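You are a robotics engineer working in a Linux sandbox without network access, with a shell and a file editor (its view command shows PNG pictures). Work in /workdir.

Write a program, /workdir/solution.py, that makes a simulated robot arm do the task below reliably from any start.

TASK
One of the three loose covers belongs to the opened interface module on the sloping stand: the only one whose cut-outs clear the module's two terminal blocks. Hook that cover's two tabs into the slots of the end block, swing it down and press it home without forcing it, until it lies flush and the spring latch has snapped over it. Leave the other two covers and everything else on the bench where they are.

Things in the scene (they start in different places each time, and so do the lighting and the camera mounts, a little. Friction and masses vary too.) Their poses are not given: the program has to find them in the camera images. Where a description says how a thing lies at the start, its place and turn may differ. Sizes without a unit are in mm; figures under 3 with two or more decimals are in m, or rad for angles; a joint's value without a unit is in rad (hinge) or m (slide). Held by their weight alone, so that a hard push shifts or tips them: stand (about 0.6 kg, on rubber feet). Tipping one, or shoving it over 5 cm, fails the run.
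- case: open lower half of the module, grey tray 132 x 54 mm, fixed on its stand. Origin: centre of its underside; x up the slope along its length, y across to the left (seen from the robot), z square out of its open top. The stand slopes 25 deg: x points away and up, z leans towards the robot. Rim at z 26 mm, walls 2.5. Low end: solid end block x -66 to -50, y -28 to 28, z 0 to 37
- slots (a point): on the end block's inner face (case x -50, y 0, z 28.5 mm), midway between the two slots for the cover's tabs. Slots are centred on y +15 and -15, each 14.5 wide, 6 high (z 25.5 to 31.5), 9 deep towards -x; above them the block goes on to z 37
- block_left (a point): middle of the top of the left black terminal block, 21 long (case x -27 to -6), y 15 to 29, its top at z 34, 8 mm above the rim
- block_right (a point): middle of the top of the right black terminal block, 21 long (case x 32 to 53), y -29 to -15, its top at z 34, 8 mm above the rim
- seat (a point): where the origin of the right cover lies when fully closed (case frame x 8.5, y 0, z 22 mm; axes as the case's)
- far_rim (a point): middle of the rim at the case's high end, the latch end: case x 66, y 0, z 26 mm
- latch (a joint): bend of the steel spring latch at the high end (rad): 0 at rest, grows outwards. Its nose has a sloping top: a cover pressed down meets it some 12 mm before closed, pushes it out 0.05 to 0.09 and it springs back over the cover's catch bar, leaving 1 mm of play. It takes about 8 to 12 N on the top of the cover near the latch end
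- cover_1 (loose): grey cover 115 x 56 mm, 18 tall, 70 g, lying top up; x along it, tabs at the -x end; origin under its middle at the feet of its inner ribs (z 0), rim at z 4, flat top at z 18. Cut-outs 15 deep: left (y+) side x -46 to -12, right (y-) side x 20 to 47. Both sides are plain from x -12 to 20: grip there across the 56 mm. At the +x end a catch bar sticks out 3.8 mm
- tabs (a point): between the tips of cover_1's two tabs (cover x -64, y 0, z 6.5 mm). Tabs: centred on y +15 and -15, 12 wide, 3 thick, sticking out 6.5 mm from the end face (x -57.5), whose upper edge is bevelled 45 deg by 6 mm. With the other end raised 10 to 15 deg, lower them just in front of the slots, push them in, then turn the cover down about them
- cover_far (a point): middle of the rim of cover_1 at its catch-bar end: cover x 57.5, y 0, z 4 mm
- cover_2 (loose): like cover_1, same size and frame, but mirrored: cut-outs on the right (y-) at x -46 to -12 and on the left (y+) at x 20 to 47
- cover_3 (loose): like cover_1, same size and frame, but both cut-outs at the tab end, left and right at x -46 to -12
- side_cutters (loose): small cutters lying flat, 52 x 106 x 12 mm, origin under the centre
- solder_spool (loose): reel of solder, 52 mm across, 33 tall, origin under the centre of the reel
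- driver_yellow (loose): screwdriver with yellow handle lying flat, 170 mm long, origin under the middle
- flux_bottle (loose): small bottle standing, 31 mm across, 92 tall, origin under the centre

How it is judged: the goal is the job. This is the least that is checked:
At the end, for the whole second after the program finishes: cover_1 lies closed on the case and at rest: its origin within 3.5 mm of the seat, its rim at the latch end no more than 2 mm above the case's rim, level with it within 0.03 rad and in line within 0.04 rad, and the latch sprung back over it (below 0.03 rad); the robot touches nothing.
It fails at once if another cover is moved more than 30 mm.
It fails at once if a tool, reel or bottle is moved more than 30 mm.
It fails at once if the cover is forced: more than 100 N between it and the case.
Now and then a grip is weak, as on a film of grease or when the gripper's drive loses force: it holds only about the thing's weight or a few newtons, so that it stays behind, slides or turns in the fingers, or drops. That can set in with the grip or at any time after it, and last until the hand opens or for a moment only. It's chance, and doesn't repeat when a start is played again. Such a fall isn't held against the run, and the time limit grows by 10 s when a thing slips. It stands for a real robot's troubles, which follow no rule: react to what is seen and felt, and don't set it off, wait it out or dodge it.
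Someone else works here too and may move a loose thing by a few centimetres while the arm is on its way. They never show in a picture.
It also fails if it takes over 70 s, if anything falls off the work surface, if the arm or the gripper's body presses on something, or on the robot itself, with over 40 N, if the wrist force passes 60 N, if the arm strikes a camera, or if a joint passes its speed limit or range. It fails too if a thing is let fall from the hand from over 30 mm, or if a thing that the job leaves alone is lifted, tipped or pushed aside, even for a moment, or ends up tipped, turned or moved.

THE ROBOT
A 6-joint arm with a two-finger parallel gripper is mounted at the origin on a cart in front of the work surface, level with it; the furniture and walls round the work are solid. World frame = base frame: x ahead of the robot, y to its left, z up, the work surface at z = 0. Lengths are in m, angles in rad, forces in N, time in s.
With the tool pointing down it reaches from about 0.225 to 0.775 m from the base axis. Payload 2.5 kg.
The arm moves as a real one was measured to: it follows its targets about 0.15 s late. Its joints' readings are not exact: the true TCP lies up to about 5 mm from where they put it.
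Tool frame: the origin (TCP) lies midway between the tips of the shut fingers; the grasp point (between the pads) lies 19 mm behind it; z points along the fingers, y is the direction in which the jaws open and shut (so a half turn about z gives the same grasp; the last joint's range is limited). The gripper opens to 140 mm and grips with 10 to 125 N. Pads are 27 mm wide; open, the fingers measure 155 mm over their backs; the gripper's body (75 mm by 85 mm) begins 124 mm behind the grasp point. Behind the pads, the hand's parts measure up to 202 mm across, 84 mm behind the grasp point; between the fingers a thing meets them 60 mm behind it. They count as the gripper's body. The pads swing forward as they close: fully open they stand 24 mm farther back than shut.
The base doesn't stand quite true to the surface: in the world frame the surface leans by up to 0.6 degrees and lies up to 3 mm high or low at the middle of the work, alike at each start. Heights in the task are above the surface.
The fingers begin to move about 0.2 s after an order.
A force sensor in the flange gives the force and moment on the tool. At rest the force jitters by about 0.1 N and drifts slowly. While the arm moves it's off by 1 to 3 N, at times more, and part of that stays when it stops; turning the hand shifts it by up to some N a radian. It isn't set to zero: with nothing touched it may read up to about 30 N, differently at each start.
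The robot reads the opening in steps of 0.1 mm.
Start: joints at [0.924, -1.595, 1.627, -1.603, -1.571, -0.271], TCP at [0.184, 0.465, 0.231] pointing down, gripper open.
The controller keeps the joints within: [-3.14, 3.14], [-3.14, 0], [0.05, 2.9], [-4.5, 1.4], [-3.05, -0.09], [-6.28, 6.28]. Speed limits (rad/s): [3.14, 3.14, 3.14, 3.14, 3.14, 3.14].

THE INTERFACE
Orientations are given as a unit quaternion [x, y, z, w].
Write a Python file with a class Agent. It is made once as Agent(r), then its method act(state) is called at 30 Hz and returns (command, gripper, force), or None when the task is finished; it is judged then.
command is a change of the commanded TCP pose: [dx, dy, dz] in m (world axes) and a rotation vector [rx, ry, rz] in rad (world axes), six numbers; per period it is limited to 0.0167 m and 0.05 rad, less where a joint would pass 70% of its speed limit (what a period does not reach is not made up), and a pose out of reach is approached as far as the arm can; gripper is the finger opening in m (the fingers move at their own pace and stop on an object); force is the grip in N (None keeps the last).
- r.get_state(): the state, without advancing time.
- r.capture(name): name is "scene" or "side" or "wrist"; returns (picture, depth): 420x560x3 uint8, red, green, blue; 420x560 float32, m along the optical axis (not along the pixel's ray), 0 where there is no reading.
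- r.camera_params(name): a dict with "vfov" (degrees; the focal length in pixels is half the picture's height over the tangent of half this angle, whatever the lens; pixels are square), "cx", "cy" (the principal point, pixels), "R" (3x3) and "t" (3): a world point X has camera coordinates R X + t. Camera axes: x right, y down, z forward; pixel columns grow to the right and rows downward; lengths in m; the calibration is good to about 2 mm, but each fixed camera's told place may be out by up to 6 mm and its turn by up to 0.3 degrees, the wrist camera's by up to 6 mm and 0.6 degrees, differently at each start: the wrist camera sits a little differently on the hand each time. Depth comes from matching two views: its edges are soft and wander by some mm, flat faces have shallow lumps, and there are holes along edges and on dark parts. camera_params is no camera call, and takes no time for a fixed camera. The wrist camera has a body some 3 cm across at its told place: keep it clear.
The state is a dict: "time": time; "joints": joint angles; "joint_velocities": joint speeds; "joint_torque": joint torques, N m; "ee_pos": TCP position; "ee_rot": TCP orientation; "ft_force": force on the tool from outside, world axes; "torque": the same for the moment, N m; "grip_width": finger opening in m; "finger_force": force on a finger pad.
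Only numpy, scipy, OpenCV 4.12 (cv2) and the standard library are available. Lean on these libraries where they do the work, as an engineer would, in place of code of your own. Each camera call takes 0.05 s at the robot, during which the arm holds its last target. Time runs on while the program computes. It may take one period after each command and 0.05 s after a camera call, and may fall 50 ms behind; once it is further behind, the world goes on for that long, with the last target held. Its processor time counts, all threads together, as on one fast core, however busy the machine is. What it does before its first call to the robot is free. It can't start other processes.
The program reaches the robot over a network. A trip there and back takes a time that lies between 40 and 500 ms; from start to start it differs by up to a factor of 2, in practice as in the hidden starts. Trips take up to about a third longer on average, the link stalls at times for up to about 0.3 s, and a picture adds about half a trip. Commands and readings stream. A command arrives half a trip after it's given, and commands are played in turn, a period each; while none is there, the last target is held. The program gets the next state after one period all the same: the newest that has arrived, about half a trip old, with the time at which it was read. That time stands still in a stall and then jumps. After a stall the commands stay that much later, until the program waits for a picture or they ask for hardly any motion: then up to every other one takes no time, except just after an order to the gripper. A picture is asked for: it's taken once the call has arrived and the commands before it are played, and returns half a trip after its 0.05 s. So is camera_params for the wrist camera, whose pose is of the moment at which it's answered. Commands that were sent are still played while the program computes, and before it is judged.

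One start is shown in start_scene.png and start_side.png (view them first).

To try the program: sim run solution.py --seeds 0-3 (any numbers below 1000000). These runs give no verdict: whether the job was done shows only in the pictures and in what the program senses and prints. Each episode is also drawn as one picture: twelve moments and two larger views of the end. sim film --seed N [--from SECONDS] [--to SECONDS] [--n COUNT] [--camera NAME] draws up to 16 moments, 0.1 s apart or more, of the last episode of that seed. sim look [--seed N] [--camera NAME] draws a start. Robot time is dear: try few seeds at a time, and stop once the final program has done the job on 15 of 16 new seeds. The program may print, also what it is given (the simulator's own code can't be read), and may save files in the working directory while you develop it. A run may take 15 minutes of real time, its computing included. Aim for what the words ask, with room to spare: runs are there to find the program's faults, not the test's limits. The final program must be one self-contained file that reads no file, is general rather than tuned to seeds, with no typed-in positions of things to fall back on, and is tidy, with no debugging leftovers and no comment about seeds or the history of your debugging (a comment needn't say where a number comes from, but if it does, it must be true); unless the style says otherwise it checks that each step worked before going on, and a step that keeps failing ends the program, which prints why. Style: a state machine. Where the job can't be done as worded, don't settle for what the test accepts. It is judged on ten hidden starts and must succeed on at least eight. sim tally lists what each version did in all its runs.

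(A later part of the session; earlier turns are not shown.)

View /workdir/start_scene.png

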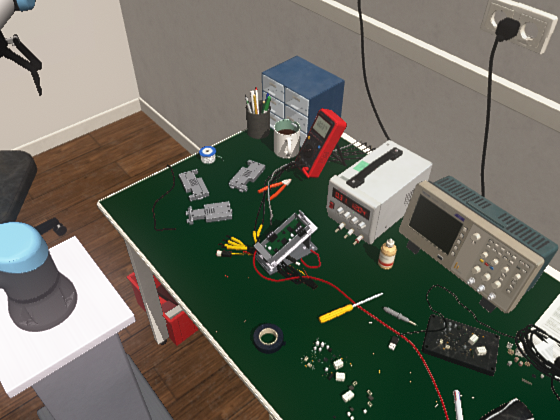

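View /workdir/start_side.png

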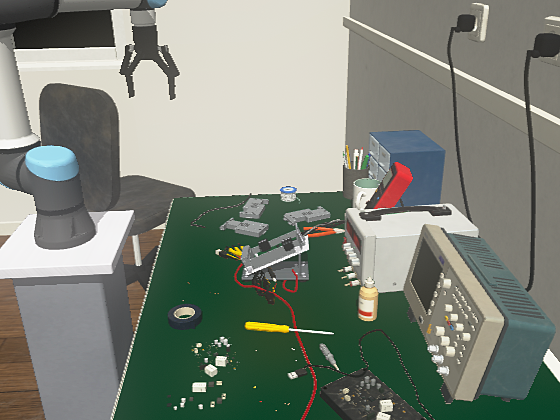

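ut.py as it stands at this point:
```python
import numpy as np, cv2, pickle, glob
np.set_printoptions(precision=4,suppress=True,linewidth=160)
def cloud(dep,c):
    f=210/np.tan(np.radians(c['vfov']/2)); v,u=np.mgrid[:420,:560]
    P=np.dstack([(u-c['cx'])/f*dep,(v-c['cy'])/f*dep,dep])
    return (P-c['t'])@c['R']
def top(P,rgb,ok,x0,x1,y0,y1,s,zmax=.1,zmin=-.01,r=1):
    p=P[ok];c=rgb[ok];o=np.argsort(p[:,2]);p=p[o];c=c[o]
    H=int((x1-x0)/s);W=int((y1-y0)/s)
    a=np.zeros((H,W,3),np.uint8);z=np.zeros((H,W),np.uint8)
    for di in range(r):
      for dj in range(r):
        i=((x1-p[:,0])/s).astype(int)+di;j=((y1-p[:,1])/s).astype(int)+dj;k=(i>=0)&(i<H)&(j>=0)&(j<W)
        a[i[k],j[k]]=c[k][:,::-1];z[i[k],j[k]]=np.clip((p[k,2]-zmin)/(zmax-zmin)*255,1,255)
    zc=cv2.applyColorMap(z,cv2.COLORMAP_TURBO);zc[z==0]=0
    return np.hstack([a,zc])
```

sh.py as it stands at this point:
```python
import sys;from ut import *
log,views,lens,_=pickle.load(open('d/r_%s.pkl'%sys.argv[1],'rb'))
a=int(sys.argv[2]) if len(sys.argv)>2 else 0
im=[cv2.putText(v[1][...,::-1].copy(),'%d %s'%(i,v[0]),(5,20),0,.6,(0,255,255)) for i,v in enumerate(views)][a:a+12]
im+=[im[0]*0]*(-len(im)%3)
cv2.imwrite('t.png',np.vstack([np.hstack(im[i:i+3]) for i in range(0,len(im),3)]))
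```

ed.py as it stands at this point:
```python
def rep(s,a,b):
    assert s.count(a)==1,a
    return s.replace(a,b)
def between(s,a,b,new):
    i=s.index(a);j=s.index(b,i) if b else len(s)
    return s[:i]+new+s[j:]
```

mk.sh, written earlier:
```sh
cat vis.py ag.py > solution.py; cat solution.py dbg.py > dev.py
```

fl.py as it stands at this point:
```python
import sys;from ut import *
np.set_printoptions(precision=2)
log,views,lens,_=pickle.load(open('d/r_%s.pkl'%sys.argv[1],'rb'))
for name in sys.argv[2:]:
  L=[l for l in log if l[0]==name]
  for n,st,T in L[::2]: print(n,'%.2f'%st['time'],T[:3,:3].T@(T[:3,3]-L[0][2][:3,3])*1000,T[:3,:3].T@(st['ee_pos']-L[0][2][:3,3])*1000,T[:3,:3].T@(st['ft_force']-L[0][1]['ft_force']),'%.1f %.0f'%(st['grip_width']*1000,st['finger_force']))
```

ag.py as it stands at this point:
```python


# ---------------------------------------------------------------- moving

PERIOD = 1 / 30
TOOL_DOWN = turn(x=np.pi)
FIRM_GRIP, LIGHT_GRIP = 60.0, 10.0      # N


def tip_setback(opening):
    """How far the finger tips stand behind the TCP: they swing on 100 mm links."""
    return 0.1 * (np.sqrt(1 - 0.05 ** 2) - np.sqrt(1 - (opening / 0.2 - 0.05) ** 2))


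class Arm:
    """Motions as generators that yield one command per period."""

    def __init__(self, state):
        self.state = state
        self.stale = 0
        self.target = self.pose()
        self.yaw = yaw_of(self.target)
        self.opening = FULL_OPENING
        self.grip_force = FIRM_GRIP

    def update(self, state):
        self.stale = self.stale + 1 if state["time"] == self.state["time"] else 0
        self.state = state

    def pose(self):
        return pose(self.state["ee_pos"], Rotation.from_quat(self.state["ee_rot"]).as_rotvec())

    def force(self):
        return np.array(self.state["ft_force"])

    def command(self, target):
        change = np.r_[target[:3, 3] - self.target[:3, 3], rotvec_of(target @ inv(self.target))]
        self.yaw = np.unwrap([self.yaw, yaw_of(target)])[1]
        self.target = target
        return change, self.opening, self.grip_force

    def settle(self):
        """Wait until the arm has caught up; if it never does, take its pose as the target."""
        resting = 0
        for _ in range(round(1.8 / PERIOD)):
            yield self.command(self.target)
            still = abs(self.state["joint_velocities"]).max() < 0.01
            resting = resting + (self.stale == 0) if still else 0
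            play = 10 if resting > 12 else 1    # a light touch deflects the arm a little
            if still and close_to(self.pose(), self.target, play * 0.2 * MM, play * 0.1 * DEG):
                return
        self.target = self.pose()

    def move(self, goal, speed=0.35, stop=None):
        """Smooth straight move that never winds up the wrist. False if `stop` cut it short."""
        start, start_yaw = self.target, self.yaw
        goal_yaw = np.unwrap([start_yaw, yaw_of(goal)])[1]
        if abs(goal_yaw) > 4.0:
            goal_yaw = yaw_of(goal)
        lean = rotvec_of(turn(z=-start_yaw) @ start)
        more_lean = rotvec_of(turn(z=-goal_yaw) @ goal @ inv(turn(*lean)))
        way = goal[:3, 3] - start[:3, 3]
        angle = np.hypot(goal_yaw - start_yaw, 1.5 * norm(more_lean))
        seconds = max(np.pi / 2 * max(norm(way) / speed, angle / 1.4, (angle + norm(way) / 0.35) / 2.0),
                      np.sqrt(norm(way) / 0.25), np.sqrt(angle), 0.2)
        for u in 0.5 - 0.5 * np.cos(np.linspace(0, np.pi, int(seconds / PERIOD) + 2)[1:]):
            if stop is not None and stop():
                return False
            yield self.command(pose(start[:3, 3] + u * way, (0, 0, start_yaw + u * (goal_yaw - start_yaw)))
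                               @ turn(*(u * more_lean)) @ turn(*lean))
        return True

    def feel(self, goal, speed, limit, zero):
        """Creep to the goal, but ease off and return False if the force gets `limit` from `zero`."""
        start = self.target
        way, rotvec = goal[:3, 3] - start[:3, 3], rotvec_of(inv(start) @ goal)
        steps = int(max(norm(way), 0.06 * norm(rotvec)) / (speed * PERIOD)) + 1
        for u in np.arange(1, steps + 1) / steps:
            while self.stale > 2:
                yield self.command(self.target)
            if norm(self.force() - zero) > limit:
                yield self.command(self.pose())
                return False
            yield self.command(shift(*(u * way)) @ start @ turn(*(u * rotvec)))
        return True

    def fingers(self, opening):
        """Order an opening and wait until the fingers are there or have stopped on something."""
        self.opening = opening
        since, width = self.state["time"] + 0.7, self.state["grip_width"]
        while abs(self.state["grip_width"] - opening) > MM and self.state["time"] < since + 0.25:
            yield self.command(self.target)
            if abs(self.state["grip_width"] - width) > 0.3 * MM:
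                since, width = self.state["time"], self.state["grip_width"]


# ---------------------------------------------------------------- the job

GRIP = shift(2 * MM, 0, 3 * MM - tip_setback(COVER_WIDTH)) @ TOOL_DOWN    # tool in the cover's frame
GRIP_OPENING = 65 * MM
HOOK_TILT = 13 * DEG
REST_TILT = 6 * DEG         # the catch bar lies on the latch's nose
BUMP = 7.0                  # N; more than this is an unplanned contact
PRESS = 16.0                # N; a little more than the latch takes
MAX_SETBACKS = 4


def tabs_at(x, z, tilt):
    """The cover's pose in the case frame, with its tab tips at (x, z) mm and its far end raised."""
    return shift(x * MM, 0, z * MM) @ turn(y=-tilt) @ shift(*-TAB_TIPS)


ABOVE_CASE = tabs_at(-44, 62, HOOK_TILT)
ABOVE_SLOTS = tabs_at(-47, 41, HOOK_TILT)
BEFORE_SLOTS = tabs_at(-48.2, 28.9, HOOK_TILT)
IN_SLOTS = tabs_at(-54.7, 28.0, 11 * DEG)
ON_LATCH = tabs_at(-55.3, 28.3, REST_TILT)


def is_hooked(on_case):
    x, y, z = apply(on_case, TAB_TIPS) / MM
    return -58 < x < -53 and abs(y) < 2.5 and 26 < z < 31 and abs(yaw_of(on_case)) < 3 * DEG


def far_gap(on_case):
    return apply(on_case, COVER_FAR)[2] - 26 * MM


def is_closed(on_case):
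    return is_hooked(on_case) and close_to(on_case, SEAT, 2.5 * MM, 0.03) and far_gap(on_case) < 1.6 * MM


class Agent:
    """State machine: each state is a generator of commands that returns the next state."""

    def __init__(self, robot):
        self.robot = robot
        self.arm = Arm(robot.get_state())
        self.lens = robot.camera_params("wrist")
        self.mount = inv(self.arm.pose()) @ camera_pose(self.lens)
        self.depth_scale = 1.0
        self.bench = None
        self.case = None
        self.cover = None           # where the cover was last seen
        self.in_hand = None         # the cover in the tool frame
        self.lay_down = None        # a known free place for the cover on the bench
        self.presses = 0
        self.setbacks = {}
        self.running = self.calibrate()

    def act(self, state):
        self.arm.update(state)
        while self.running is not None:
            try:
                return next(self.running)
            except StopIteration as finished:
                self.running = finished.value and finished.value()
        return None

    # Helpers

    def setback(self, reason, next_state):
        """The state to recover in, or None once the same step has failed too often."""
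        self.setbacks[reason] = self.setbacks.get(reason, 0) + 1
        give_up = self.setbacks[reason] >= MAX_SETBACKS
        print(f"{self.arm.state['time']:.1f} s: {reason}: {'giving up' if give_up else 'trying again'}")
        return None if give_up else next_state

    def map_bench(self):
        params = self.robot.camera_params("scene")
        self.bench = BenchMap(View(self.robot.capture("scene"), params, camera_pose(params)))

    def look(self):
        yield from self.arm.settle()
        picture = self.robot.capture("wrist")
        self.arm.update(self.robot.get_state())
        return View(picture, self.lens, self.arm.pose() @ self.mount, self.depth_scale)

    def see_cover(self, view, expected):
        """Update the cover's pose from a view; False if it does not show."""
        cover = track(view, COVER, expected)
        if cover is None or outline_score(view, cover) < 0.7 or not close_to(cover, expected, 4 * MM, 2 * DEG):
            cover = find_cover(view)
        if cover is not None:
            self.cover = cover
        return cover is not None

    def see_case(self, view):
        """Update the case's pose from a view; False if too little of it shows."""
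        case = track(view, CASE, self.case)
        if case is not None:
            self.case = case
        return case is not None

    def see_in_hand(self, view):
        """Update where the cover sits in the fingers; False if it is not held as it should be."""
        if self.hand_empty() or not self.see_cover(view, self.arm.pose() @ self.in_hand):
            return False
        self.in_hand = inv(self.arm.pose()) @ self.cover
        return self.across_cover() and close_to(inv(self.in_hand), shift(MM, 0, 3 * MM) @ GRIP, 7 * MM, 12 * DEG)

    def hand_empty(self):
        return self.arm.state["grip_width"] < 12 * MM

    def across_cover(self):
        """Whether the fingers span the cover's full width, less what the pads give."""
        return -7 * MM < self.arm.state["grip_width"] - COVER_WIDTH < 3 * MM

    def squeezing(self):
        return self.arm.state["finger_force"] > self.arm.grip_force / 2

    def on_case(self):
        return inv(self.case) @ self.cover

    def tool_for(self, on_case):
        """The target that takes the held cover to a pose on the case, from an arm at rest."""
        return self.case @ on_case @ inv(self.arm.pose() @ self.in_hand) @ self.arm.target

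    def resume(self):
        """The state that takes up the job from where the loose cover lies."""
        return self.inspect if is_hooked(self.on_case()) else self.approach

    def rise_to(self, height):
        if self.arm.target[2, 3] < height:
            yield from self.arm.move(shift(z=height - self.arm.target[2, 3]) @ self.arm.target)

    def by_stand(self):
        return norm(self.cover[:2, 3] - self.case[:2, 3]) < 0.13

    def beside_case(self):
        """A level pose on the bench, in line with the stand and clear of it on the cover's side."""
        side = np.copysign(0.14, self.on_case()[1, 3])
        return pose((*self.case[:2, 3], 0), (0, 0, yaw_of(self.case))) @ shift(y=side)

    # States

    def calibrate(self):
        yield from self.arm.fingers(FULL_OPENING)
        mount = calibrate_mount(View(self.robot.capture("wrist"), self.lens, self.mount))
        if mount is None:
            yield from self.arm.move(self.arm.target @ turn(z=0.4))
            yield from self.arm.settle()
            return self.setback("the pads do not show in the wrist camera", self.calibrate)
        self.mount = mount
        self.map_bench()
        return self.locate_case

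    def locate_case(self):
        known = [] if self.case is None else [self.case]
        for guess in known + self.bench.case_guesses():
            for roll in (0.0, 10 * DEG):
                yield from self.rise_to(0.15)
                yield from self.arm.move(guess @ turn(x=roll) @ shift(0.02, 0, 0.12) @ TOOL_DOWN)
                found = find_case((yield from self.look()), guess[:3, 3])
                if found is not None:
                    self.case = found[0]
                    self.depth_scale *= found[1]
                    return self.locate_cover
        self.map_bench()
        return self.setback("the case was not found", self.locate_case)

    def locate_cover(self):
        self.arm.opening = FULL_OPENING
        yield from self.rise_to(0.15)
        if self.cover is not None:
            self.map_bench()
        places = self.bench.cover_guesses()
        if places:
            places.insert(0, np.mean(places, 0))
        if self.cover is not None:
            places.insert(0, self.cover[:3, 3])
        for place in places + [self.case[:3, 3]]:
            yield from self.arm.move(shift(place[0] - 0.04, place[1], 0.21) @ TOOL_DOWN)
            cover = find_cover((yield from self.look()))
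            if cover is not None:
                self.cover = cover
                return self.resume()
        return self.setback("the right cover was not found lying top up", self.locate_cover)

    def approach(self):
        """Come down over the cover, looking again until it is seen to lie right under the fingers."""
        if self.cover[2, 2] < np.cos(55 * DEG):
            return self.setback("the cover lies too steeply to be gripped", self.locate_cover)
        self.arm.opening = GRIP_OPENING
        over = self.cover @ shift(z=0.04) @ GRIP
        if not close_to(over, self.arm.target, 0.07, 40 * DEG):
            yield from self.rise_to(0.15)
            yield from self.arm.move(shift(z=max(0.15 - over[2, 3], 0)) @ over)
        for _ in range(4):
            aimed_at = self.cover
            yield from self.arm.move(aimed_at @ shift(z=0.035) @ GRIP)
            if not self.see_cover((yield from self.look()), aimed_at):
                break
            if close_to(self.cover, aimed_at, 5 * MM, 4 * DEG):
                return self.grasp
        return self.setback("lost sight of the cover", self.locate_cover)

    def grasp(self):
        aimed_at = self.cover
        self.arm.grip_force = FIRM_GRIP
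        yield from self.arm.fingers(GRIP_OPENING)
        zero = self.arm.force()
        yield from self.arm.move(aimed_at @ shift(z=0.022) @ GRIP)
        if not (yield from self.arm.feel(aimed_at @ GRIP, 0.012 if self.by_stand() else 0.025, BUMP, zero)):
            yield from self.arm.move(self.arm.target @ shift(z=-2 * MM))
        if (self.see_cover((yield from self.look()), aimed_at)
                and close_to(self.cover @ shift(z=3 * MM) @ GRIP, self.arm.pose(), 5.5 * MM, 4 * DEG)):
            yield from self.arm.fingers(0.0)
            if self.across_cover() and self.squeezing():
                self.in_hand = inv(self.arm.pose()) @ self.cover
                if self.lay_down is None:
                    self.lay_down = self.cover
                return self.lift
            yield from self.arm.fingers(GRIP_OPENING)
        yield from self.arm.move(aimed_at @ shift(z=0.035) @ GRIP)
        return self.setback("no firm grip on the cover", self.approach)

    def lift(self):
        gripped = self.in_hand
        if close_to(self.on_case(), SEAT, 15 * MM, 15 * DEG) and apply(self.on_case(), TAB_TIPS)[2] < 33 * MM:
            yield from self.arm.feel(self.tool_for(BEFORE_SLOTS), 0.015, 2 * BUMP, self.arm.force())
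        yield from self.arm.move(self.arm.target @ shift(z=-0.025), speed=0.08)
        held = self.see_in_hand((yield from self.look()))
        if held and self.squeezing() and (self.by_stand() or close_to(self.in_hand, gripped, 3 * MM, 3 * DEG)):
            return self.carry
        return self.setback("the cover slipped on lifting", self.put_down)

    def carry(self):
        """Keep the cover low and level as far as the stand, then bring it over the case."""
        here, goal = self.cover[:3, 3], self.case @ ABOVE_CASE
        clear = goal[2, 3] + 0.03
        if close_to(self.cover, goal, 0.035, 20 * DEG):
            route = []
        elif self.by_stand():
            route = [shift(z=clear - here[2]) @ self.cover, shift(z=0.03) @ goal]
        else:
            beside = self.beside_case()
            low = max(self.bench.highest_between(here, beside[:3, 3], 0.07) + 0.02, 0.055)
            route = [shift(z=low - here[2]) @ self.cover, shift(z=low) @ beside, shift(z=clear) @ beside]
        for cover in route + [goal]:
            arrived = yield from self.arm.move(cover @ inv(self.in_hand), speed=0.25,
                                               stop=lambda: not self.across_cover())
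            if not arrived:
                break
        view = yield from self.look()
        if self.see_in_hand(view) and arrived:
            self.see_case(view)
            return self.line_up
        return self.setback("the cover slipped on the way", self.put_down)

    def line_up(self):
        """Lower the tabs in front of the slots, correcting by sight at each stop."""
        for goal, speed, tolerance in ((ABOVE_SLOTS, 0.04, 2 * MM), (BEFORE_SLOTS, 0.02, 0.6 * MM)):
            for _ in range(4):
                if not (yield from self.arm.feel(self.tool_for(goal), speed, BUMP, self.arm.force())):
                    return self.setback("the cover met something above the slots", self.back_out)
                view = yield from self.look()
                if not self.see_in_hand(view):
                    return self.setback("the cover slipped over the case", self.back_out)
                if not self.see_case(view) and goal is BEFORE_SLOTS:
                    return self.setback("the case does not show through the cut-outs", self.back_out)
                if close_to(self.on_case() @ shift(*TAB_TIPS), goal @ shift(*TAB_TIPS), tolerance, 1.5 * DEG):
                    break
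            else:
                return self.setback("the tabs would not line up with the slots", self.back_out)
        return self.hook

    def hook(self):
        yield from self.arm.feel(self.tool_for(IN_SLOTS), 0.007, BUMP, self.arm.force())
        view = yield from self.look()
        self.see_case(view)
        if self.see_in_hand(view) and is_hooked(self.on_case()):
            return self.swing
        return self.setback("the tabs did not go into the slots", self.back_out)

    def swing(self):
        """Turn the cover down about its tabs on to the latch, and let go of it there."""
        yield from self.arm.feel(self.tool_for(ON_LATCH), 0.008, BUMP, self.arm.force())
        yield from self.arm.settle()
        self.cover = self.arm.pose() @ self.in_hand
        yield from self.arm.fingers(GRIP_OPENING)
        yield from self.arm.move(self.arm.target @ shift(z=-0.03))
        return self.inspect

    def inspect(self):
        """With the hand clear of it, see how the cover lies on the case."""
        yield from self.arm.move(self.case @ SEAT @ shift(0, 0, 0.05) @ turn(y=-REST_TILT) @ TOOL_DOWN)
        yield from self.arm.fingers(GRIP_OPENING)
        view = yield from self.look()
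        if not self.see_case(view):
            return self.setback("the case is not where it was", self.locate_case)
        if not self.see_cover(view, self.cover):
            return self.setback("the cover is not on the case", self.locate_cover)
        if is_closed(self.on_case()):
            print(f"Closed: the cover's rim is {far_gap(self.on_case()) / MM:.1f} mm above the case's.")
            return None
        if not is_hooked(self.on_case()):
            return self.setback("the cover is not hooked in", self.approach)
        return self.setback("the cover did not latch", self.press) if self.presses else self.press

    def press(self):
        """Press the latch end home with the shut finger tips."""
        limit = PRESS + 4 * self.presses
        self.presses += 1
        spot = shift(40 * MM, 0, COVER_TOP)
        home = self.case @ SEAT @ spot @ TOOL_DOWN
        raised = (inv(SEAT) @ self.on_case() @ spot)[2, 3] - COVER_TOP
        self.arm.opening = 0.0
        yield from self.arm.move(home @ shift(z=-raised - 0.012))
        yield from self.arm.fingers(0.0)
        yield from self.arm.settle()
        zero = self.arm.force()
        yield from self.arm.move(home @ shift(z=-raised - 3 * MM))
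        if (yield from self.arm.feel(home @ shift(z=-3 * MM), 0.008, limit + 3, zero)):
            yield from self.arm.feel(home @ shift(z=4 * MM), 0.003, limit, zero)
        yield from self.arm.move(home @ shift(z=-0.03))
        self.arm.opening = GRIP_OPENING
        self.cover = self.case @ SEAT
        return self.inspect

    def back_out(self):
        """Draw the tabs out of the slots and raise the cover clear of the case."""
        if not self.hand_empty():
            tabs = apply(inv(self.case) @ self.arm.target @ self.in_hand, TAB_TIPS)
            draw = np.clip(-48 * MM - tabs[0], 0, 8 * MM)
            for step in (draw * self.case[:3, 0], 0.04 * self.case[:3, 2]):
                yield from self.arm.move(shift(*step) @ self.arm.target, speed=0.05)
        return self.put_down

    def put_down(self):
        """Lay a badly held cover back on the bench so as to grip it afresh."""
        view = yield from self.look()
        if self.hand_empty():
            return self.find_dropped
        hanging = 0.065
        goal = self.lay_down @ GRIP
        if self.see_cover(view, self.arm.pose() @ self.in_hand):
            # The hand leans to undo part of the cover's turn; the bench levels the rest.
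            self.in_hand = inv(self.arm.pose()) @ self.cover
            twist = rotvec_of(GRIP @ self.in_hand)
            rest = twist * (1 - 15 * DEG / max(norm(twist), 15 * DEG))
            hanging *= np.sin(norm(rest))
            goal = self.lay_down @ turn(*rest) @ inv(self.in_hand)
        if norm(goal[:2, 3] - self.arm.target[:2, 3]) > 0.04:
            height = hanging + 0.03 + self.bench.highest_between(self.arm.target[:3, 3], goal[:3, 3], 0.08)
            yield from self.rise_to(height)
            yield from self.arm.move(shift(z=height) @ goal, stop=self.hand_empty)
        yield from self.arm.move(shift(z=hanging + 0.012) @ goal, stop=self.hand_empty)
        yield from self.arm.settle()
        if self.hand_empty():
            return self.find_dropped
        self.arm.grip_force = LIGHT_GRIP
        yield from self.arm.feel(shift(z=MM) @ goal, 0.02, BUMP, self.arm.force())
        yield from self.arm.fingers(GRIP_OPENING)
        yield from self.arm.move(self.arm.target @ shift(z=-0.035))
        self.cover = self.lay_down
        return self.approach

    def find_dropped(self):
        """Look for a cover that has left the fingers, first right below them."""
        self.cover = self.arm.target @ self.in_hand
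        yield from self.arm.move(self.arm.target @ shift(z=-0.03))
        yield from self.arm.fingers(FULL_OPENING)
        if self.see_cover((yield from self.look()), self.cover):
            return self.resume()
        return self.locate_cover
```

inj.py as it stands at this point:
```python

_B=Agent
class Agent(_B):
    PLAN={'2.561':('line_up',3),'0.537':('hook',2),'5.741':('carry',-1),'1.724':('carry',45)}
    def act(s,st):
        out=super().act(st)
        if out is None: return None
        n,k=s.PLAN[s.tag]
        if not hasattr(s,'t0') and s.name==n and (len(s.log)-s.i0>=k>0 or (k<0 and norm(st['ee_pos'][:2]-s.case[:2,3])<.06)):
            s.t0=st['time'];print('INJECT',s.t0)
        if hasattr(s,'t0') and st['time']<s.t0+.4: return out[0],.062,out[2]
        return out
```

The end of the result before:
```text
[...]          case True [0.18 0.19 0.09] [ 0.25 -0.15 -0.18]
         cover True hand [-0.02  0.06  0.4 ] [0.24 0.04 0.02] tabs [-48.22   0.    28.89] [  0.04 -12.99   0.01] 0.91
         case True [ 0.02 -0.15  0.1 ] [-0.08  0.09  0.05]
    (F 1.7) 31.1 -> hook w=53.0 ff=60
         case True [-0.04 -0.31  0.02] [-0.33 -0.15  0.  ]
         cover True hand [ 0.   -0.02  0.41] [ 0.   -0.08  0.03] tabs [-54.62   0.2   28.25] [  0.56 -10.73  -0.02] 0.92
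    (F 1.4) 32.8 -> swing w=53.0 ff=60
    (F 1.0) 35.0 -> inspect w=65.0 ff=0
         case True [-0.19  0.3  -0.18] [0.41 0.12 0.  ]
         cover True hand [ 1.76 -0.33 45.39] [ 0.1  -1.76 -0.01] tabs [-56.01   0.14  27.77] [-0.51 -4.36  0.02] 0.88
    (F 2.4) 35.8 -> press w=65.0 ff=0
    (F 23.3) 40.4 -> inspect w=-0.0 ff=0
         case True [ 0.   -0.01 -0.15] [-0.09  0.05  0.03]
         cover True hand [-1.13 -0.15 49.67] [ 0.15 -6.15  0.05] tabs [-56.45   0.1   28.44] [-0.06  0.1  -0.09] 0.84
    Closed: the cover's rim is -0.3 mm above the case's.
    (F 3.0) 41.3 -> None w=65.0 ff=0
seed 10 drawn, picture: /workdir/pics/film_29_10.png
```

```bash
cd /workdir; python3 - <<'E'
from ut import *
o=[]
for tag in('2.561','5.741'):
    log,views,lens,_=pickle.load(open('d/r_%s.pkl'%tag,'rb'))
    i=[v[0] for v in views].index('put_down');o.append(np.hstack([v[1][...,::-1] for v in views[i:i+3]]))
cv2.imwrite('t.png',np.vstack(o))
E
sim film --seed 0 --from 26.6 --to 28.2 --n 12 --camera side; sim film --seed 1 --from 24.6 --to 28.6 --n 12 --camera side; python3 fl.py 0.537 back_out | head -40;  python3 fl.py 3.586 grasp | sed -n 30,42p
```

View /workdir/t.png

```text
picture: /workdir/pics/part_0_0.png
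picture: /workdir/pics/part_1_1.png
back_out 26.06 [0. 0. 0.] [-0.2   0.02 -0.11] [0. 0. 0.] 52.1 61
back_out 26.62 [ 2.12 -0.    0.44] [-0.16  0.03 -0.14] [-0.92 -0.2  -0.15] 52.1 61
back_out 26.69 [ 5.12 -0.    1.05] [-0.16  0.03 -0.13] [-0.99 -0.36 -0.71] 52.1 61
back_out 26.76 [ 7.24 -0.    1.49] [-0.16  0.03 -0.14] [-1.04 -0.28 -0.28] 52.1 61
back_out 26.80 [ 7.55 -0.    1.48] [-0.12  0.   -0.11] [-1.4  -0.19 -0.88] 52.1 61
back_out 26.80 [7.66 0.   0.95] [-0.12  0.   -0.11] [-1.4  -0.19 -0.88] 52.1 61
back_out 26.95 [ 7.88  0.01 -0.1 ] [1.74 0.05 0.44] [-5.05  0.2   1.43] 52.1 61
back_out 27.02 [ 8.19  0.01 -1.64] [4.   0.01 0.93] [-4.04  0.11  1.63] 52.1 61
back_out 27.09 [ 8.6   0.02 -3.63] [ 5.19 -0.01  1.2 ] [-4.74  0.54  1.37] 52.1 61
back_out 27.16 [ 9.09  0.03 -6.01] [ 6.12 -0.02  1.4 ] [-4.62  1.05  2.21] 52.1 61
back_out 27.23 [ 9.65  0.04 -8.72] [ 6.7  -0.08  1.45] [-5.17  1.11  3.08] 52.1 61
back_out 27.28 [ 10.26   0.06 -11.68] [ 6.97 -0.13  1.21] [-5.2   0.96  4.05] 52.1 61
back_out 27.35 [ 10.9    0.07 -14.82] [ 7.3  -0.2   0.54] [-3.93  0.7   5.84] 52.1 61
back_out 27.42 [ 11.56   0.08 -18.04] [ 7.62 -0.28 -0.6 ] [-3.88  0.53  6.26] 52.1 61
back_out 27.49 [ 12.23   0.1  -21.27] [ 8.04 -0.29 -2.47] [-4.39  0.83  6.04] 52.1 61
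back_out 27.56 [ 12.87   0.11 -24.4 ] [ 8.48 -0.29 -4.58] [-3.73  0.87  6.48] 52.1 61
back_out 27.62 [ 13.48   0.12 -27.37] [ 9.   -0.27 -7.06] [-3.45  0.74  6.3 ] 52.1 61
back_out 27.69 [ 14.04   0.13 -30.07] [ 9.58 -0.24 -9.83] [-3.42  0.77  5.9 ] 52.1 61
back_out 27.76 [ 14.53   0.14 -32.45] [ 10.23  -0.2  -12.83] [-3.01  0.56  2.04] 52.1 61
back_out 27.82 [ 14.93   0.15 -34.44] [ 10.64   0.07 -16.12] [-5.69  0.41  0.09] 52.1 61
back_out 27.88 [ 15.25   0.16 -35.98] [ 11.56   0.09 -18.93] [-2.42  0.68  2.78] 52.1 61
back_out 27.96 [ 15.47   0.16 -37.03] [ 12.39   0.1  -22.47] [-1.88  0.3   1.94] 52.1 61
back_out 28.02 [ 15.58   0.17 -37.57] [ 12.94   0.11 -25.12] [-2.    0.59  2.19] 52.1 61
grasp 14.28 [ 0.76  1.38 33.26] [ 0.72  1.38 33.19] [ 10.6    0.26 -27.86] 53.8 41
grasp 14.34 [ 0.76  1.38 33.26] [ 0.36  1.42 32.74] [ 1.87  0.55 -6.62] 52.9 61
grasp 14.41 [ 0.76  1.38 33.26] [ 0.36  1.42 32.74] [ 2.03  0.31 -6.53] 52.9 61
grasp 14.47 [ 0.76  1.38 33.26] [ 0.35  1.42 32.74] [ 1.53  0.52 -6.49] 52.9 61
grasp 14.54 [ 0.76  1.38 33.26] [ 0.35  1.41 32.74] [ 1.73  0.3  -6.35] 52.9 61
grasp 18.73 [0.88 1.23 0.64] [ 0.89  1.2  -1.84] [-0.    0.02  0.25] 65.0 0
grasp 18.79 [0.86 1.29 6.2 ] [ 0.9   1.21 -1.83] [-0.05  0.28  0.36] 65.0 0
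grasp 18.86 [ 0.83  1.33 10.66] [ 0.88  1.21 -1.81] [0.07 0.35 0.05] 65.0 0
grasp 18.93 [ 0.82  1.33 12.13] [ 0.79  1.23 -1.17] [ 0.35  0.28 -0.46] 65.0 0
grasp 18.99 [ 0.82  1.33 13.76] [0.68 1.26 1.16] [ 0.12 -0.32 -0.48] 65.0 0
grasp 19.06 [ 0.82  1.33 15.38] [0.79 1.28 5.09] [-0.19  0.01  0.58] 65.0 0
grasp 19.12 [ 0.82  1.33 17.01] [0.83 1.3  8.49] [ 0.67 -0.58  0.23] 65.0 0
grasp 19.19 [ 0.82  1.33 18.64] [ 0.88  1.31 11.02] [-0.12  0.57 -0.26] 65.0 0
```

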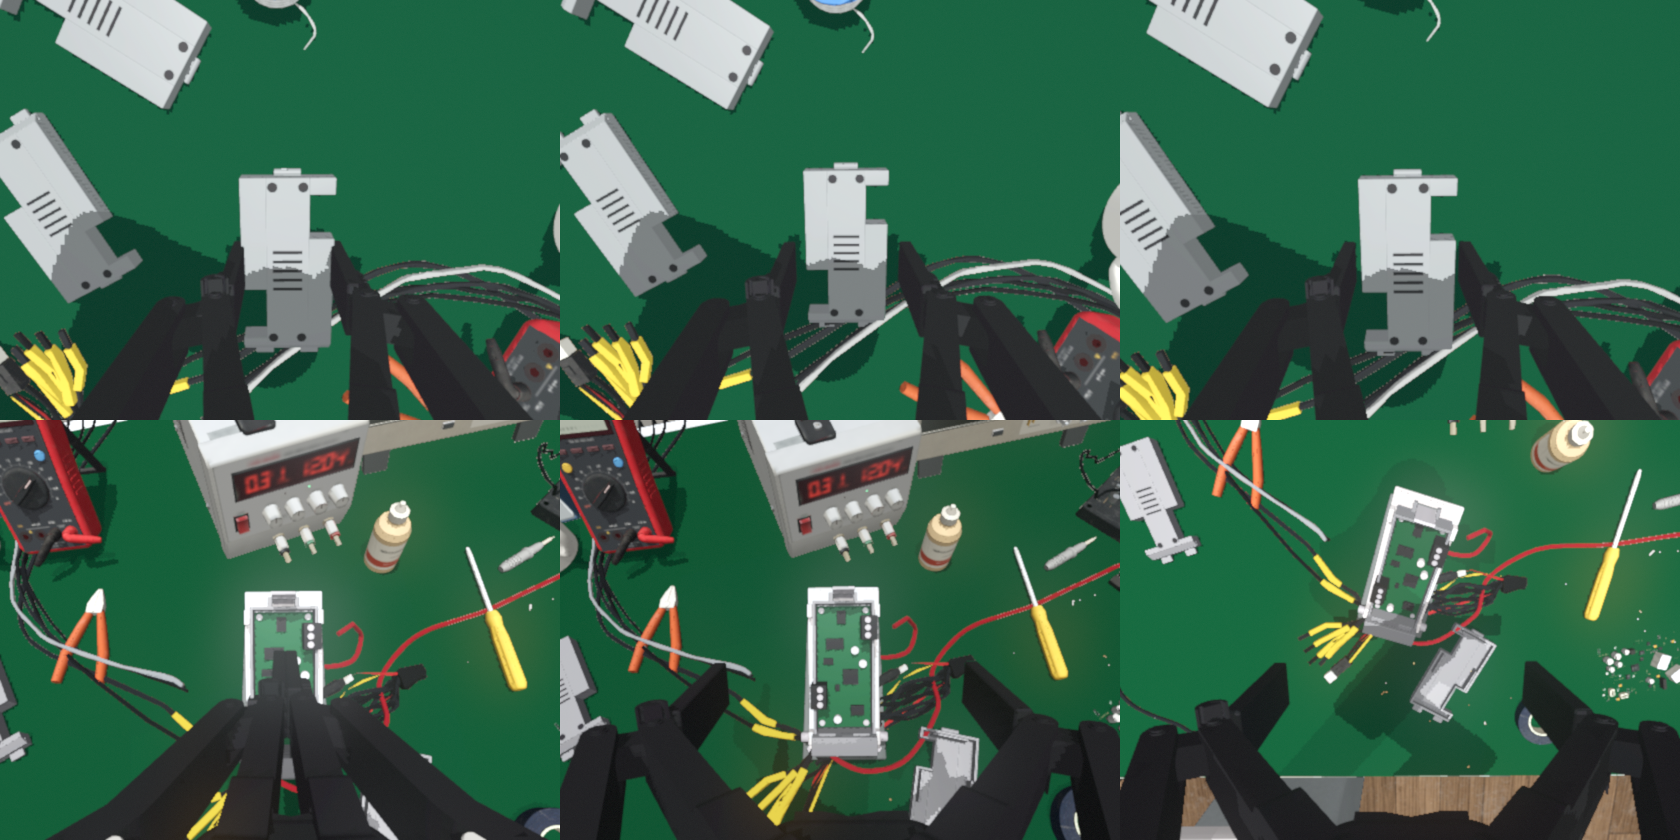

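```bash
cd /workdir; grep -nE "^seed|slipped|firm|put_down|INJ" o2.txt; sed -n '/^seed 4: /,/INJ/p' o2.txt;  sed -n '/^seed 0: /,/INJ/p' o2.txt; python3 sh.py 2.561 9
```

View /workdir/t.png

```text
1:seed 0: ran (75.88 s, 4.01 s of it while the program computed)
13:    14.5 s: the cover slipped on lifting: trying again
14:    (F 7.7) 14.3 -> put_down w=52.4 ff=67
26:    INJECT 26.5583
27:    27.9 s: the cover slipped over the case: trying again
28:    (F 1.5) 27.6 -> put_down w=61.9 ff=0
37:seed 1: ran (67.88 s, 0.6 s of it while the program computed)
58:    INJECT 24.6667
63:    (F 7.6) 28.1 -> put_down w=52.1 ff=61
71:    40.3 s: the cover slipped on lifting: trying again
72:    (F 1.9) 40.0 -> put_down w=55.3 ff=13
101:seed 0 drawn, picture: /workdir/pics/film_27_0.png
102:seed 1 drawn, picture: /workdir/pics/film_27_1.png
104:seed 4: stopped at 70.00 s: out of time (70.0 s, 2.45 s of it while the program computed)
114:    15.6 s: no firm grip on the cover: trying again
122:    INJECT 25.525
123:    26.6 s: the cover slipped on the way: trying again
124:    (F 7.6) 26.3 -> put_down w=61.9 ff=0
131:seed 4 drawn, picture: /workdir/pics/film_28_4.png
133:seed 10: ran (43.04 s, 0.5 s of it while the program computed)
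146:    INJECT 16.7083
147:    18.1 s: the cover slipped on the way: trying again
148:    (F 4.0) 17.8 -> put_down w=2.3 ff=0
178:seed 10 drawn, picture: /workdir/pics/film_29_10.png
seed 4: stopped at 70.00 s: out of time (70.0 s, 2.45 s of it while the program computed)
  peaks (forces smoothed over 0.04 s; joint_speed as a share of its limit): {'wrist_N': 10.0, 'joint_speed': 0.48}
  printed:
    tag 5.741
    (F 0.0) 0.1 -> locate_case w=140.0 ff=0
    (F 5.9) 4.8 -> locate_cover w=140.0 ff=0
    (F 3.0) 6.9 -> approach w=140.0 ff=0
         cover True hand [-0.13  1.11 34.33] [-0.14 -0.37 -0.15] [472.11 -87.35   1.2 ] [ -0.23   0.69 143.03] 0.89
    (F 6.0) 11.5 -> grasp w=65.0 ff=0
         cover True hand [-0.16  0.13 -0.18] [ 0.23  0.02 -0.  ] [472.06 -87.14   1.39] [ -0.31   0.39 143.04] 0.88
    15.6 s: no firm grip on the cover: trying again
    (F 15.1) 15.6 -> approach w=65.0 ff=0
         cover True hand [ 0.21 -0.13 35.18] [ 0.13 -0.01  0.09] [472.21 -87.31   1.21] [ -0.37   0.23 142.95] 0.89
    (F 2.2) 16.2 -> grasp w=65.0 ff=0
         cover True hand [-0.14  0.02 -0.18] [-0.16  0.02  0.05] [472.11 -87.22   1.39] [ -0.27   0.42 142.89] 0.87
    (F 12.2) 19.1 -> lift w=53.0 ff=60
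         cover True hand [-0.15 -0.06  0.41] [-0.17  0.04  0.08] [471.91 -87.14  25.74] [ -0.24   0.42 142.87] 0.90
    (F 9.6) 20.1 -> carry w=53.0 ff=60
    INJECT 25.525
seed 0: ran (75.88 s, 4.01 s of it while the program computed)
  peaks (forces smoothed over 0.04 s; joint_speed as a share of its limit): {'wrist_N': 10.02, 'joint_speed': 0.43}
  printed:
    tag 2.561
    (F 0.0) 0.1 -> locate_case w=140.0 ff=0
    (F 9.5) 4.7 -> locate_cover w=140.0 ff=0
    (F 4.1) 7.1 -> approach w=140.0 ff=0
         cover True hand [-0.13  0.13 32.78] [-0.05 -0.55 -0.01] [593.28  -6.95   1.55] [  0.03   0.91 104.38] 0.88
    (F 11.4) 10.8 -> grasp w=65.0 ff=0
         cover True hand [-0.05  0.32 -0.12] [0.1  0.07 0.02] [593.58  -6.82   1.66] [  0.03   0.77 104.36] 0.88
    (F 5.4) 13.4 -> lift w=53.0 ff=61
         cover True hand [ 0.02 -0.06  3.71] [-0.36  0.16  0.3 ] [593.34  -6.74  22.76] [  0.45   1.13 104.08] 0.89
    14.5 s: the cover slipped on lifting: trying again
    (F 7.7) 14.3 -> put_down w=52.4 ff=67
         cover True hand [ 0.03 -0.07  3.74] [-0.4   0.11  0.3 ] [593.33  -6.77  22.74] [  0.42   1.21 104.08] 0.90
    (F 1.4) 16.7 -> approach w=65.0 ff=0
         cover True hand [ 0.02 -0.28 35.2 ] [-0.1   0.01  0.05] [593.25  -6.91   1.46] [  0.1    0.86 104.32] 0.88
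    (F 2.0) 17.3 -> grasp w=65.0 ff=0
         cover True hand [-0.03  0.36 -0.16] [ 0.08  0.02 -0.02] [593.59  -6.79   1.62] [  0.06   0.77 104.34] 0.89
    (F 7.5) 19.9 -> lift w=53.0 ff=61
         cover True hand [-0.04  0.02  0.41] [0.05 0.   0.12] [593.44  -6.63  25.97] [  0.08   0.82 104.2 ] 0.90
    (F 7.7) 20.8 -> carry w=53.0 ff=60
         cover True hand [-0.02  0.09  0.34] [0.1  0.06 0.13] tabs [-44.13  -0.02  61.94] [ -0.05 -13.04  -0.03] 0.91
         case True [-0.18 -0.12 -0.01] [-0.01  0.4   0.1 ]
    (F 12.9) 26.2 -> line_up w=53.0 ff=60
    INJECT 26.5583
```

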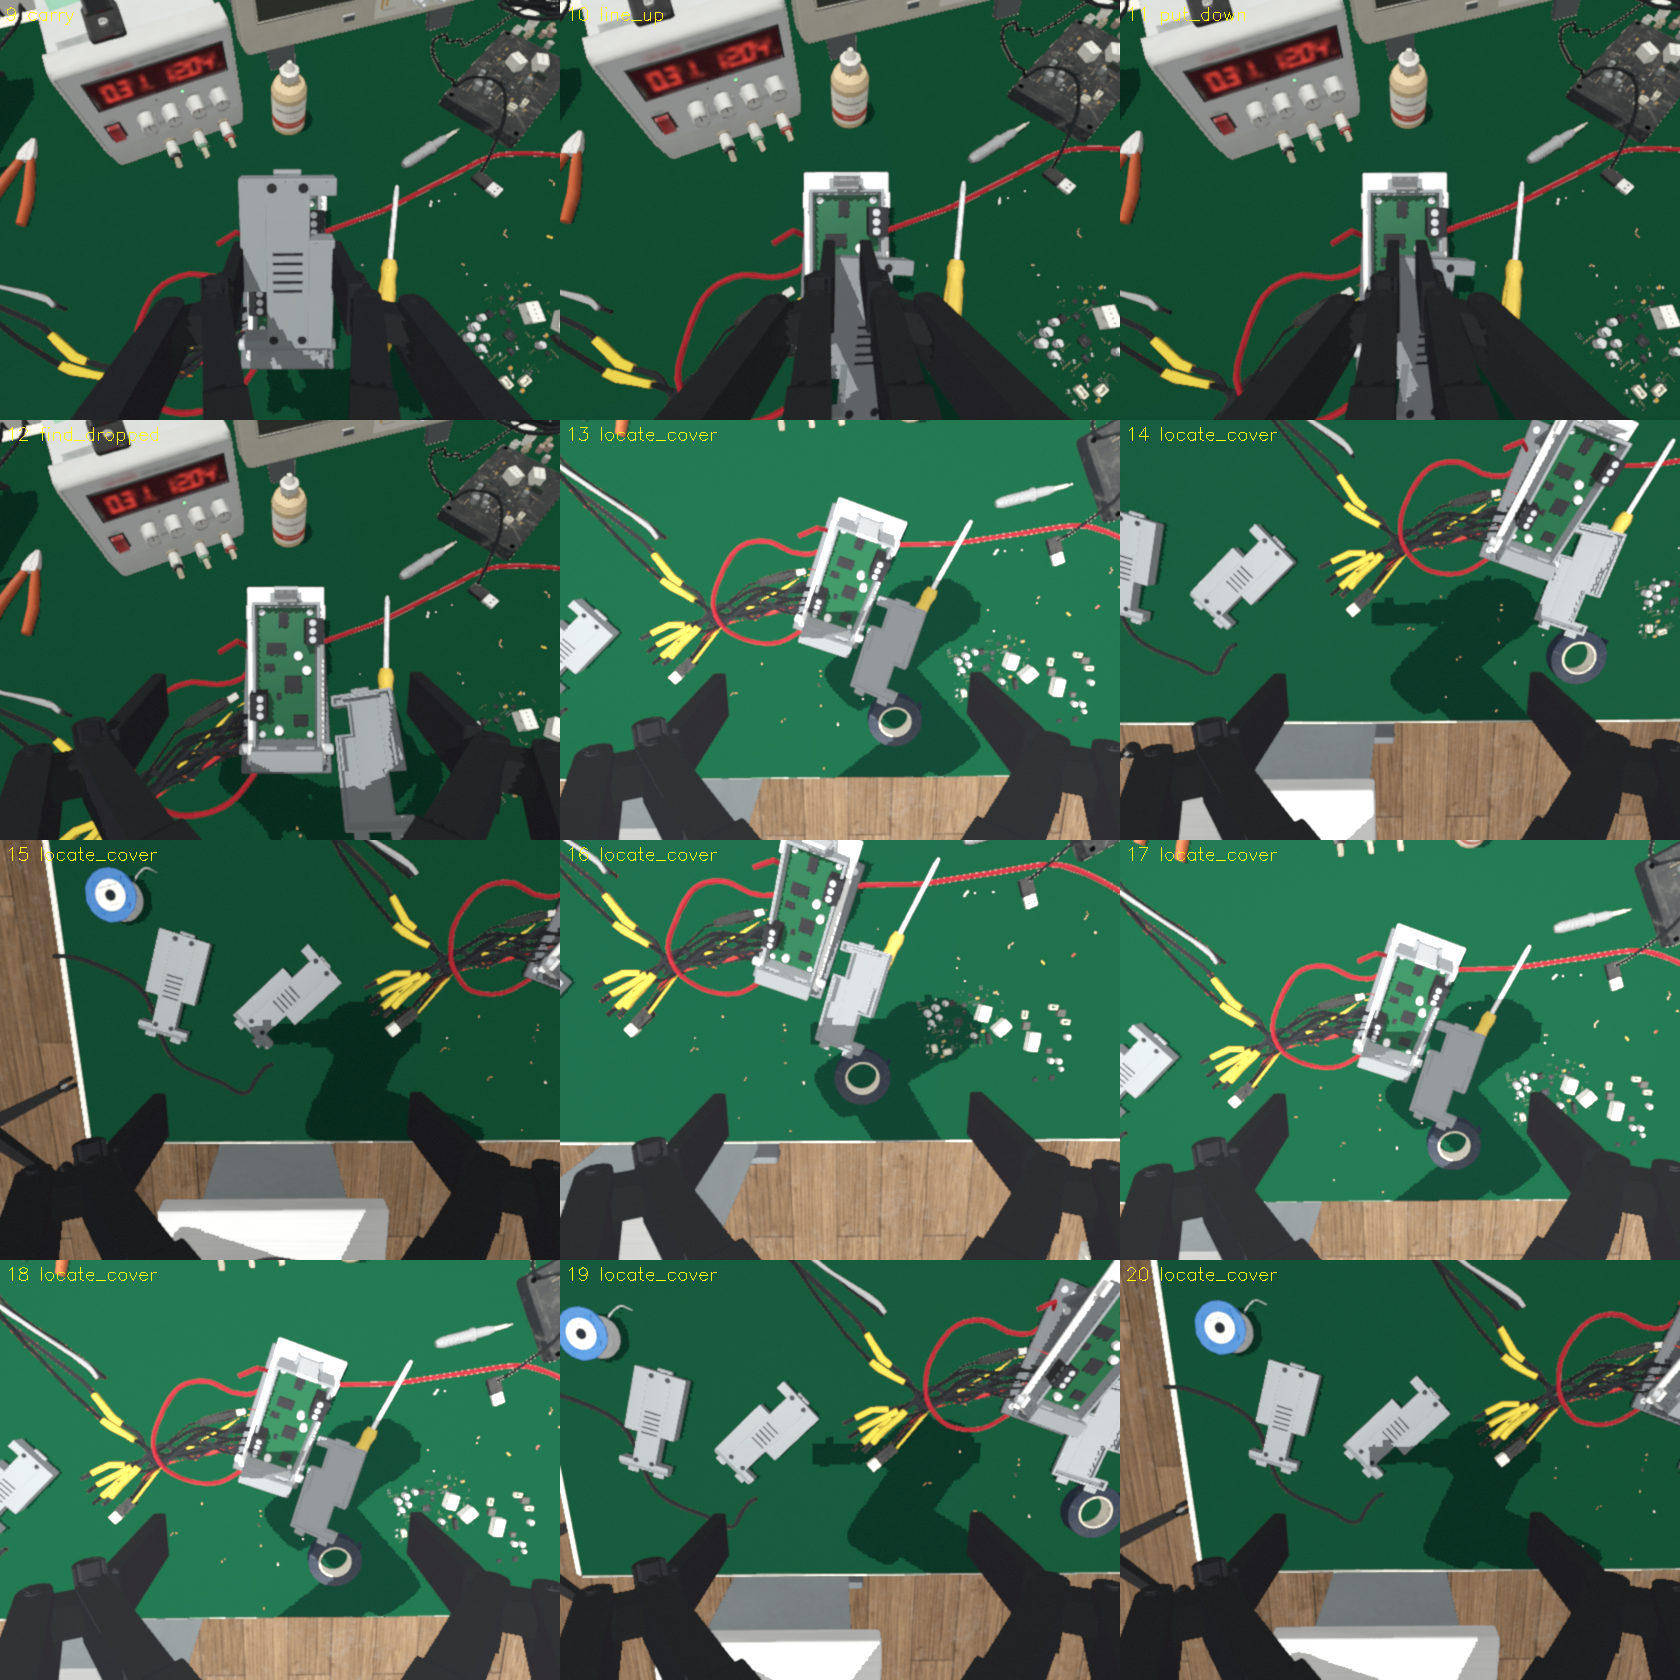

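```bash
cd /workdir; python3 - <<'E'
from ed import *
s=open('ag.py').read()
s=rep(s,"tabs_at(-44, 62,","tabs_at(-45, 50,")
s=rep(s,"tabs_at(-47, 41,","tabs_at(-47, 34,")
s=rep(s,"PRESS = 16.0 ","PRESS = 13.0 ")
s=rep(s,"0.008, limit + 3,","0.008, limit + 4,")
s=rep(s,"\nMAX_SETBACKS = 4","")
s=rep(s,"def setback(self, reason, next_state):","def setback(self, reason, next_state, tries=4):")
s=rep(s,">= MAX_SETBACKS",">= tries")
s=rep(s,'''lying top up", self.locate_cover)''','''lying top up", self.locate_cover, tries=2)''')
s=rep(s,'''was not found", self.locate_case)''','''was not found", self.locate_case, tries=2)''')
s=rep(s,'''        return self.across_cover() and close_to(inv(self.in_hand), shift(MM, 0, 3 * MM) @ GRIP, 7 * MM, 12 * DEG)''','''        return self.across_cover() and close_to(inv(self.in_hand), GRIP, 13 * MM, 15 * DEG)''')
s=rep(s,"False if it is not held as it should be.","False if that is no grip to work with.")
s=rep(s,'''    def hand_empty(self):
        return self.arm.state["grip_width"] < 12 * MM''','''    def hand_empty(self):
        """Whether the fingers hold nothing, or at most a corner of the cover."""
        return self.arm.state["grip_width"] < COVER_WIDTH / 2''')
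s=rep(s,"        if self.see_in_hand(view) and is_hooked(self.on_case()):\n            return self.swing\n",
"        held = self.see_in_hand(view)\n        if is_hooked(self.on_case()):\n            return self.swing if held else self.release\n")
s=rep(s,'''on to the latch, and let go of it there."""''','''until it is about to meet the latch."""''')
s=rep(s,'''        self.cover = self.arm.pose() @ self.in_hand
        yield from self.arm.fingers(GRIP_OPENING)
''','''        self.cover = self.arm.pose() @ self.in_hand
        return self.release

    def release(self):
        yield from self.arm.fingers(GRIP_OPENING)
''')
s=rep(s,"# the catch bar lies on the latch's nose","# the catch bar is just above the latch's nose")
s=between(s,"    def back_out(","    def put_down(",'''    def back_out(self):
        """Take the cover off the case again, unless it has slid into the slots by itself."""
        if self.hand_empty():
            return self.find_dropped
        if is_hooked(self.on_case()):
            return self.release
        yield from self.unhook()
        yield from self.arm.move(shift(*(0.04 * self.case[:3, 2])) @ self.arm.target, speed=0.05)
        return self.put_down

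''')
s=rep(s,'''        if close_to(self.on_case(), SEAT, 15 * MM, 15 * DEG) and apply(self.on_case(), TAB_TIPS)[2] < 33 * MM:
            yield from self.arm.feel(self.tool_for(BEFORE_SLOTS), 0.015, 2 * BUMP, self.arm.force())
''','''        yield from self.unhook()
''')
s=rep(s,"    def by_stand(",'''    def unhook(self):
        """If the held cover's tabs are at the slots, free them, and the far end from the latch."""
        tabs = apply(self.on_case(), TAB_TIPS)
        if inside(tabs, (-58, -49, -5, 5)) and 24 * MM < tabs[2] < 33 * MM:
            yield from self.arm.feel(self.tool_for(BEFORE_SLOTS), 0.015, 2 * BUMP, self.arm.force())

    def by_stand(''')
s=rep(s,'''        self.cover = self.arm.target @ self.in_hand
        yield from self.arm.move(''','''        self.cover = self.arm.target @ self.in_hand
        yield from self.arm.fingers(self.arm.state["grip_width"] + 8 * MM)
        yield from self.arm.move(''')
s=rep(s,'''        """Come down over the cover, looking again until it is seen to lie right under the fingers."""
''','''        """Come down over the cover, looking again until it lies right under the fingers."""
''')
open('ag.py','w').write(s)
s=open('inj.py').read()
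s=between(s,"    PLAN","    def act","    PLAN={'2.561':('line_up',24,3.),'0.537':('hook',2,.4),'5.741':('line_up',30,.2)}\n")
s=s.replace("n,k=","n,k,d=").replace("s.t0+.4: return out[0],.062,out[2]","s.t0+d and out[1]==0: return out[0],(.062 if d>.3 else .0562),out[2]")
open('inj.py','w').write(s)
E
sh mk.sh; cat dev.py inj.py > devi.py; (sim run devi.py --seeds 0-1;sim run devi.py --seeds 4) > o2.txt; awk '/^seed/{p=0;print} /peaks/{print} /again/&&!p{print} /INJECT/{p=1} p' o2.txt
```

```text
seed 0: ran (31.07 s, 0.53 s of it while the program computed)
  peaks (forces smoothed over 0.04 s; joint_speed as a share of its limit): {'wrist_N': 20.54, 'joint_speed': 0.43}
    INJECT 20.5583
         cover True hand [ 8.25 -0.31 10.81] [ 0.59 -8.67 -0.04] tabs [-56.13   0.15  27.79] [-0.49 -4.24  0.13] 0.84
    21.6 s: the cover slipped over the case: trying again
    (F 1.7) 21.4 -> release w=61.9 ff=0
    (F 0.6) 22.5 -> inspect w=65.0 ff=0
         case True [-0.28  0.12 -0.46] [-0.07  0.01 -0.  ]
         cover True hand [ 1.82 -0.68 45.52] [ 0.21 -1.96 -0.11] tabs [-56.06   0.27  28.23] [-0.15 -4.05  0.1 ] 0.87
    (F 2.0) 23.5 -> press w=65.0 ff=0
    (F 20.9) 28.3 -> inspect w=-0.0 ff=0
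         case True [-0.01 -0.27  0.09] [-0.35  0.14  0.  ]
         cover True hand [-1.24 -0.2  49.45] [ 0.12 -6.31  0.04] tabs [-56.48   0.25  28.52] [ 0.23  0.17 -0.05] 0.85
    Closed: the cover's rim is -0.4 mm above the case's.
    (F 2.4) 29.4 -> None w=65.0 ff=0
seed 1: ran (38.98 s, 0.55 s of it while the program computed)
  peaks (forces smoothed over 0.04 s; joint_speed as a share of its limit): {'wrist_N': 20.33, 'joint_speed': 0.49}
    INJECT 24.1583
         case True [-0.56 -0.11 -0.16] [-0.22  0.04 -0.08]
         cover True hand [ 4.5  -0.05  9.79] [ 0.21 -7.85 -0.03] tabs [-56.24  -0.3   28.02] [-0.28 -3.39  0.11] 0.90
    (F 16.3) 26.8 -> swing w=52.1 ff=61
    (F 10.6) 28.8 -> release w=52.1 ff=61
    (F 8.0) 29.6 -> inspect w=65.0 ff=0
         case True [-0.96 -0.05  0.44] [-0.05  0.02  0.11]
         cover True hand [ 0.36  0.12 43.86] [ 0.25 -1.65 -0.25] tabs [-56.06  -0.14  28.12] [-0.16 -4.12  0.02] 0.87
    (F 1.9) 31.9 -> press w=65.0 ff=0
    (F 22.0) 36.3 -> inspect w=-0.0 ff=0
         case True [ 0.73 -0.57 -0.18] [0.08 0.01 0.13]
         cover True hand [-1.81  0.67 49.8 ] [ 0.14 -6.23 -0.18] tabs [-56.54  -0.24  28.47] [-0.24  0.22  0.05] 0.84
    Closed: the cover's rim is -0.5 mm above the case's.
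    (F 3.0) 37.2 -> None w=65.0 ff=0
seed 0 drawn, picture: /workdir/pics/film_31_0.png
seed 1 drawn, picture: /workdir/pics/film_31_1.png
seed 4: ran (33.6 s, 0.52 s of it while the program computed)
  peaks (forces smoothed over 0.04 s; joint_speed as a share of its limit): {'wrist_N': 20.53, 'joint_speed': 0.48}
    INJECT 23.2667
         cover True hand [ 8.13  0.02 11.55] [ 0.2  -9.41  0.24] tabs [-56.1    0.16  27.9 ] [-0.16 -3.65 -0.17] 0.88
    24.2 s: the cover slipped over the case: trying again
    (F 1.8) 23.8 -> release w=56.1 ff=0
    (F 6.5) 25.1 -> inspect w=65.0 ff=0
         case True [-0.16 -0.   -0.24] [-0.05  0.02 -0.17]
         cover True hand [ 1.83 -0.04 45.25] [ 0.09 -1.62  0.15] tabs [-55.97  -0.04  27.9 ] [-0.03 -4.4   0.02] 0.86
    (F 2.1) 26.1 -> press w=65.0 ff=0
    (F 21.6) 30.8 -> inspect w=0.0 ff=0
         case True [-0.09 -0.14 -0.14] [-0.13  0.16  0.01]
         cover True hand [-1.18  0.14 49.53] [ 0.12 -6.2   0.03] tabs [-56.41  -0.11  28.52] [ 0.01  0.04 -0.04] 0.85
    Closed: the cover's rim is -0.1 mm above the case's.
    (F 3.0) 31.8 -> None w=65.0 ff=0
seed 4 drawn, picture: /workdir/pics/film_32_4.png
```

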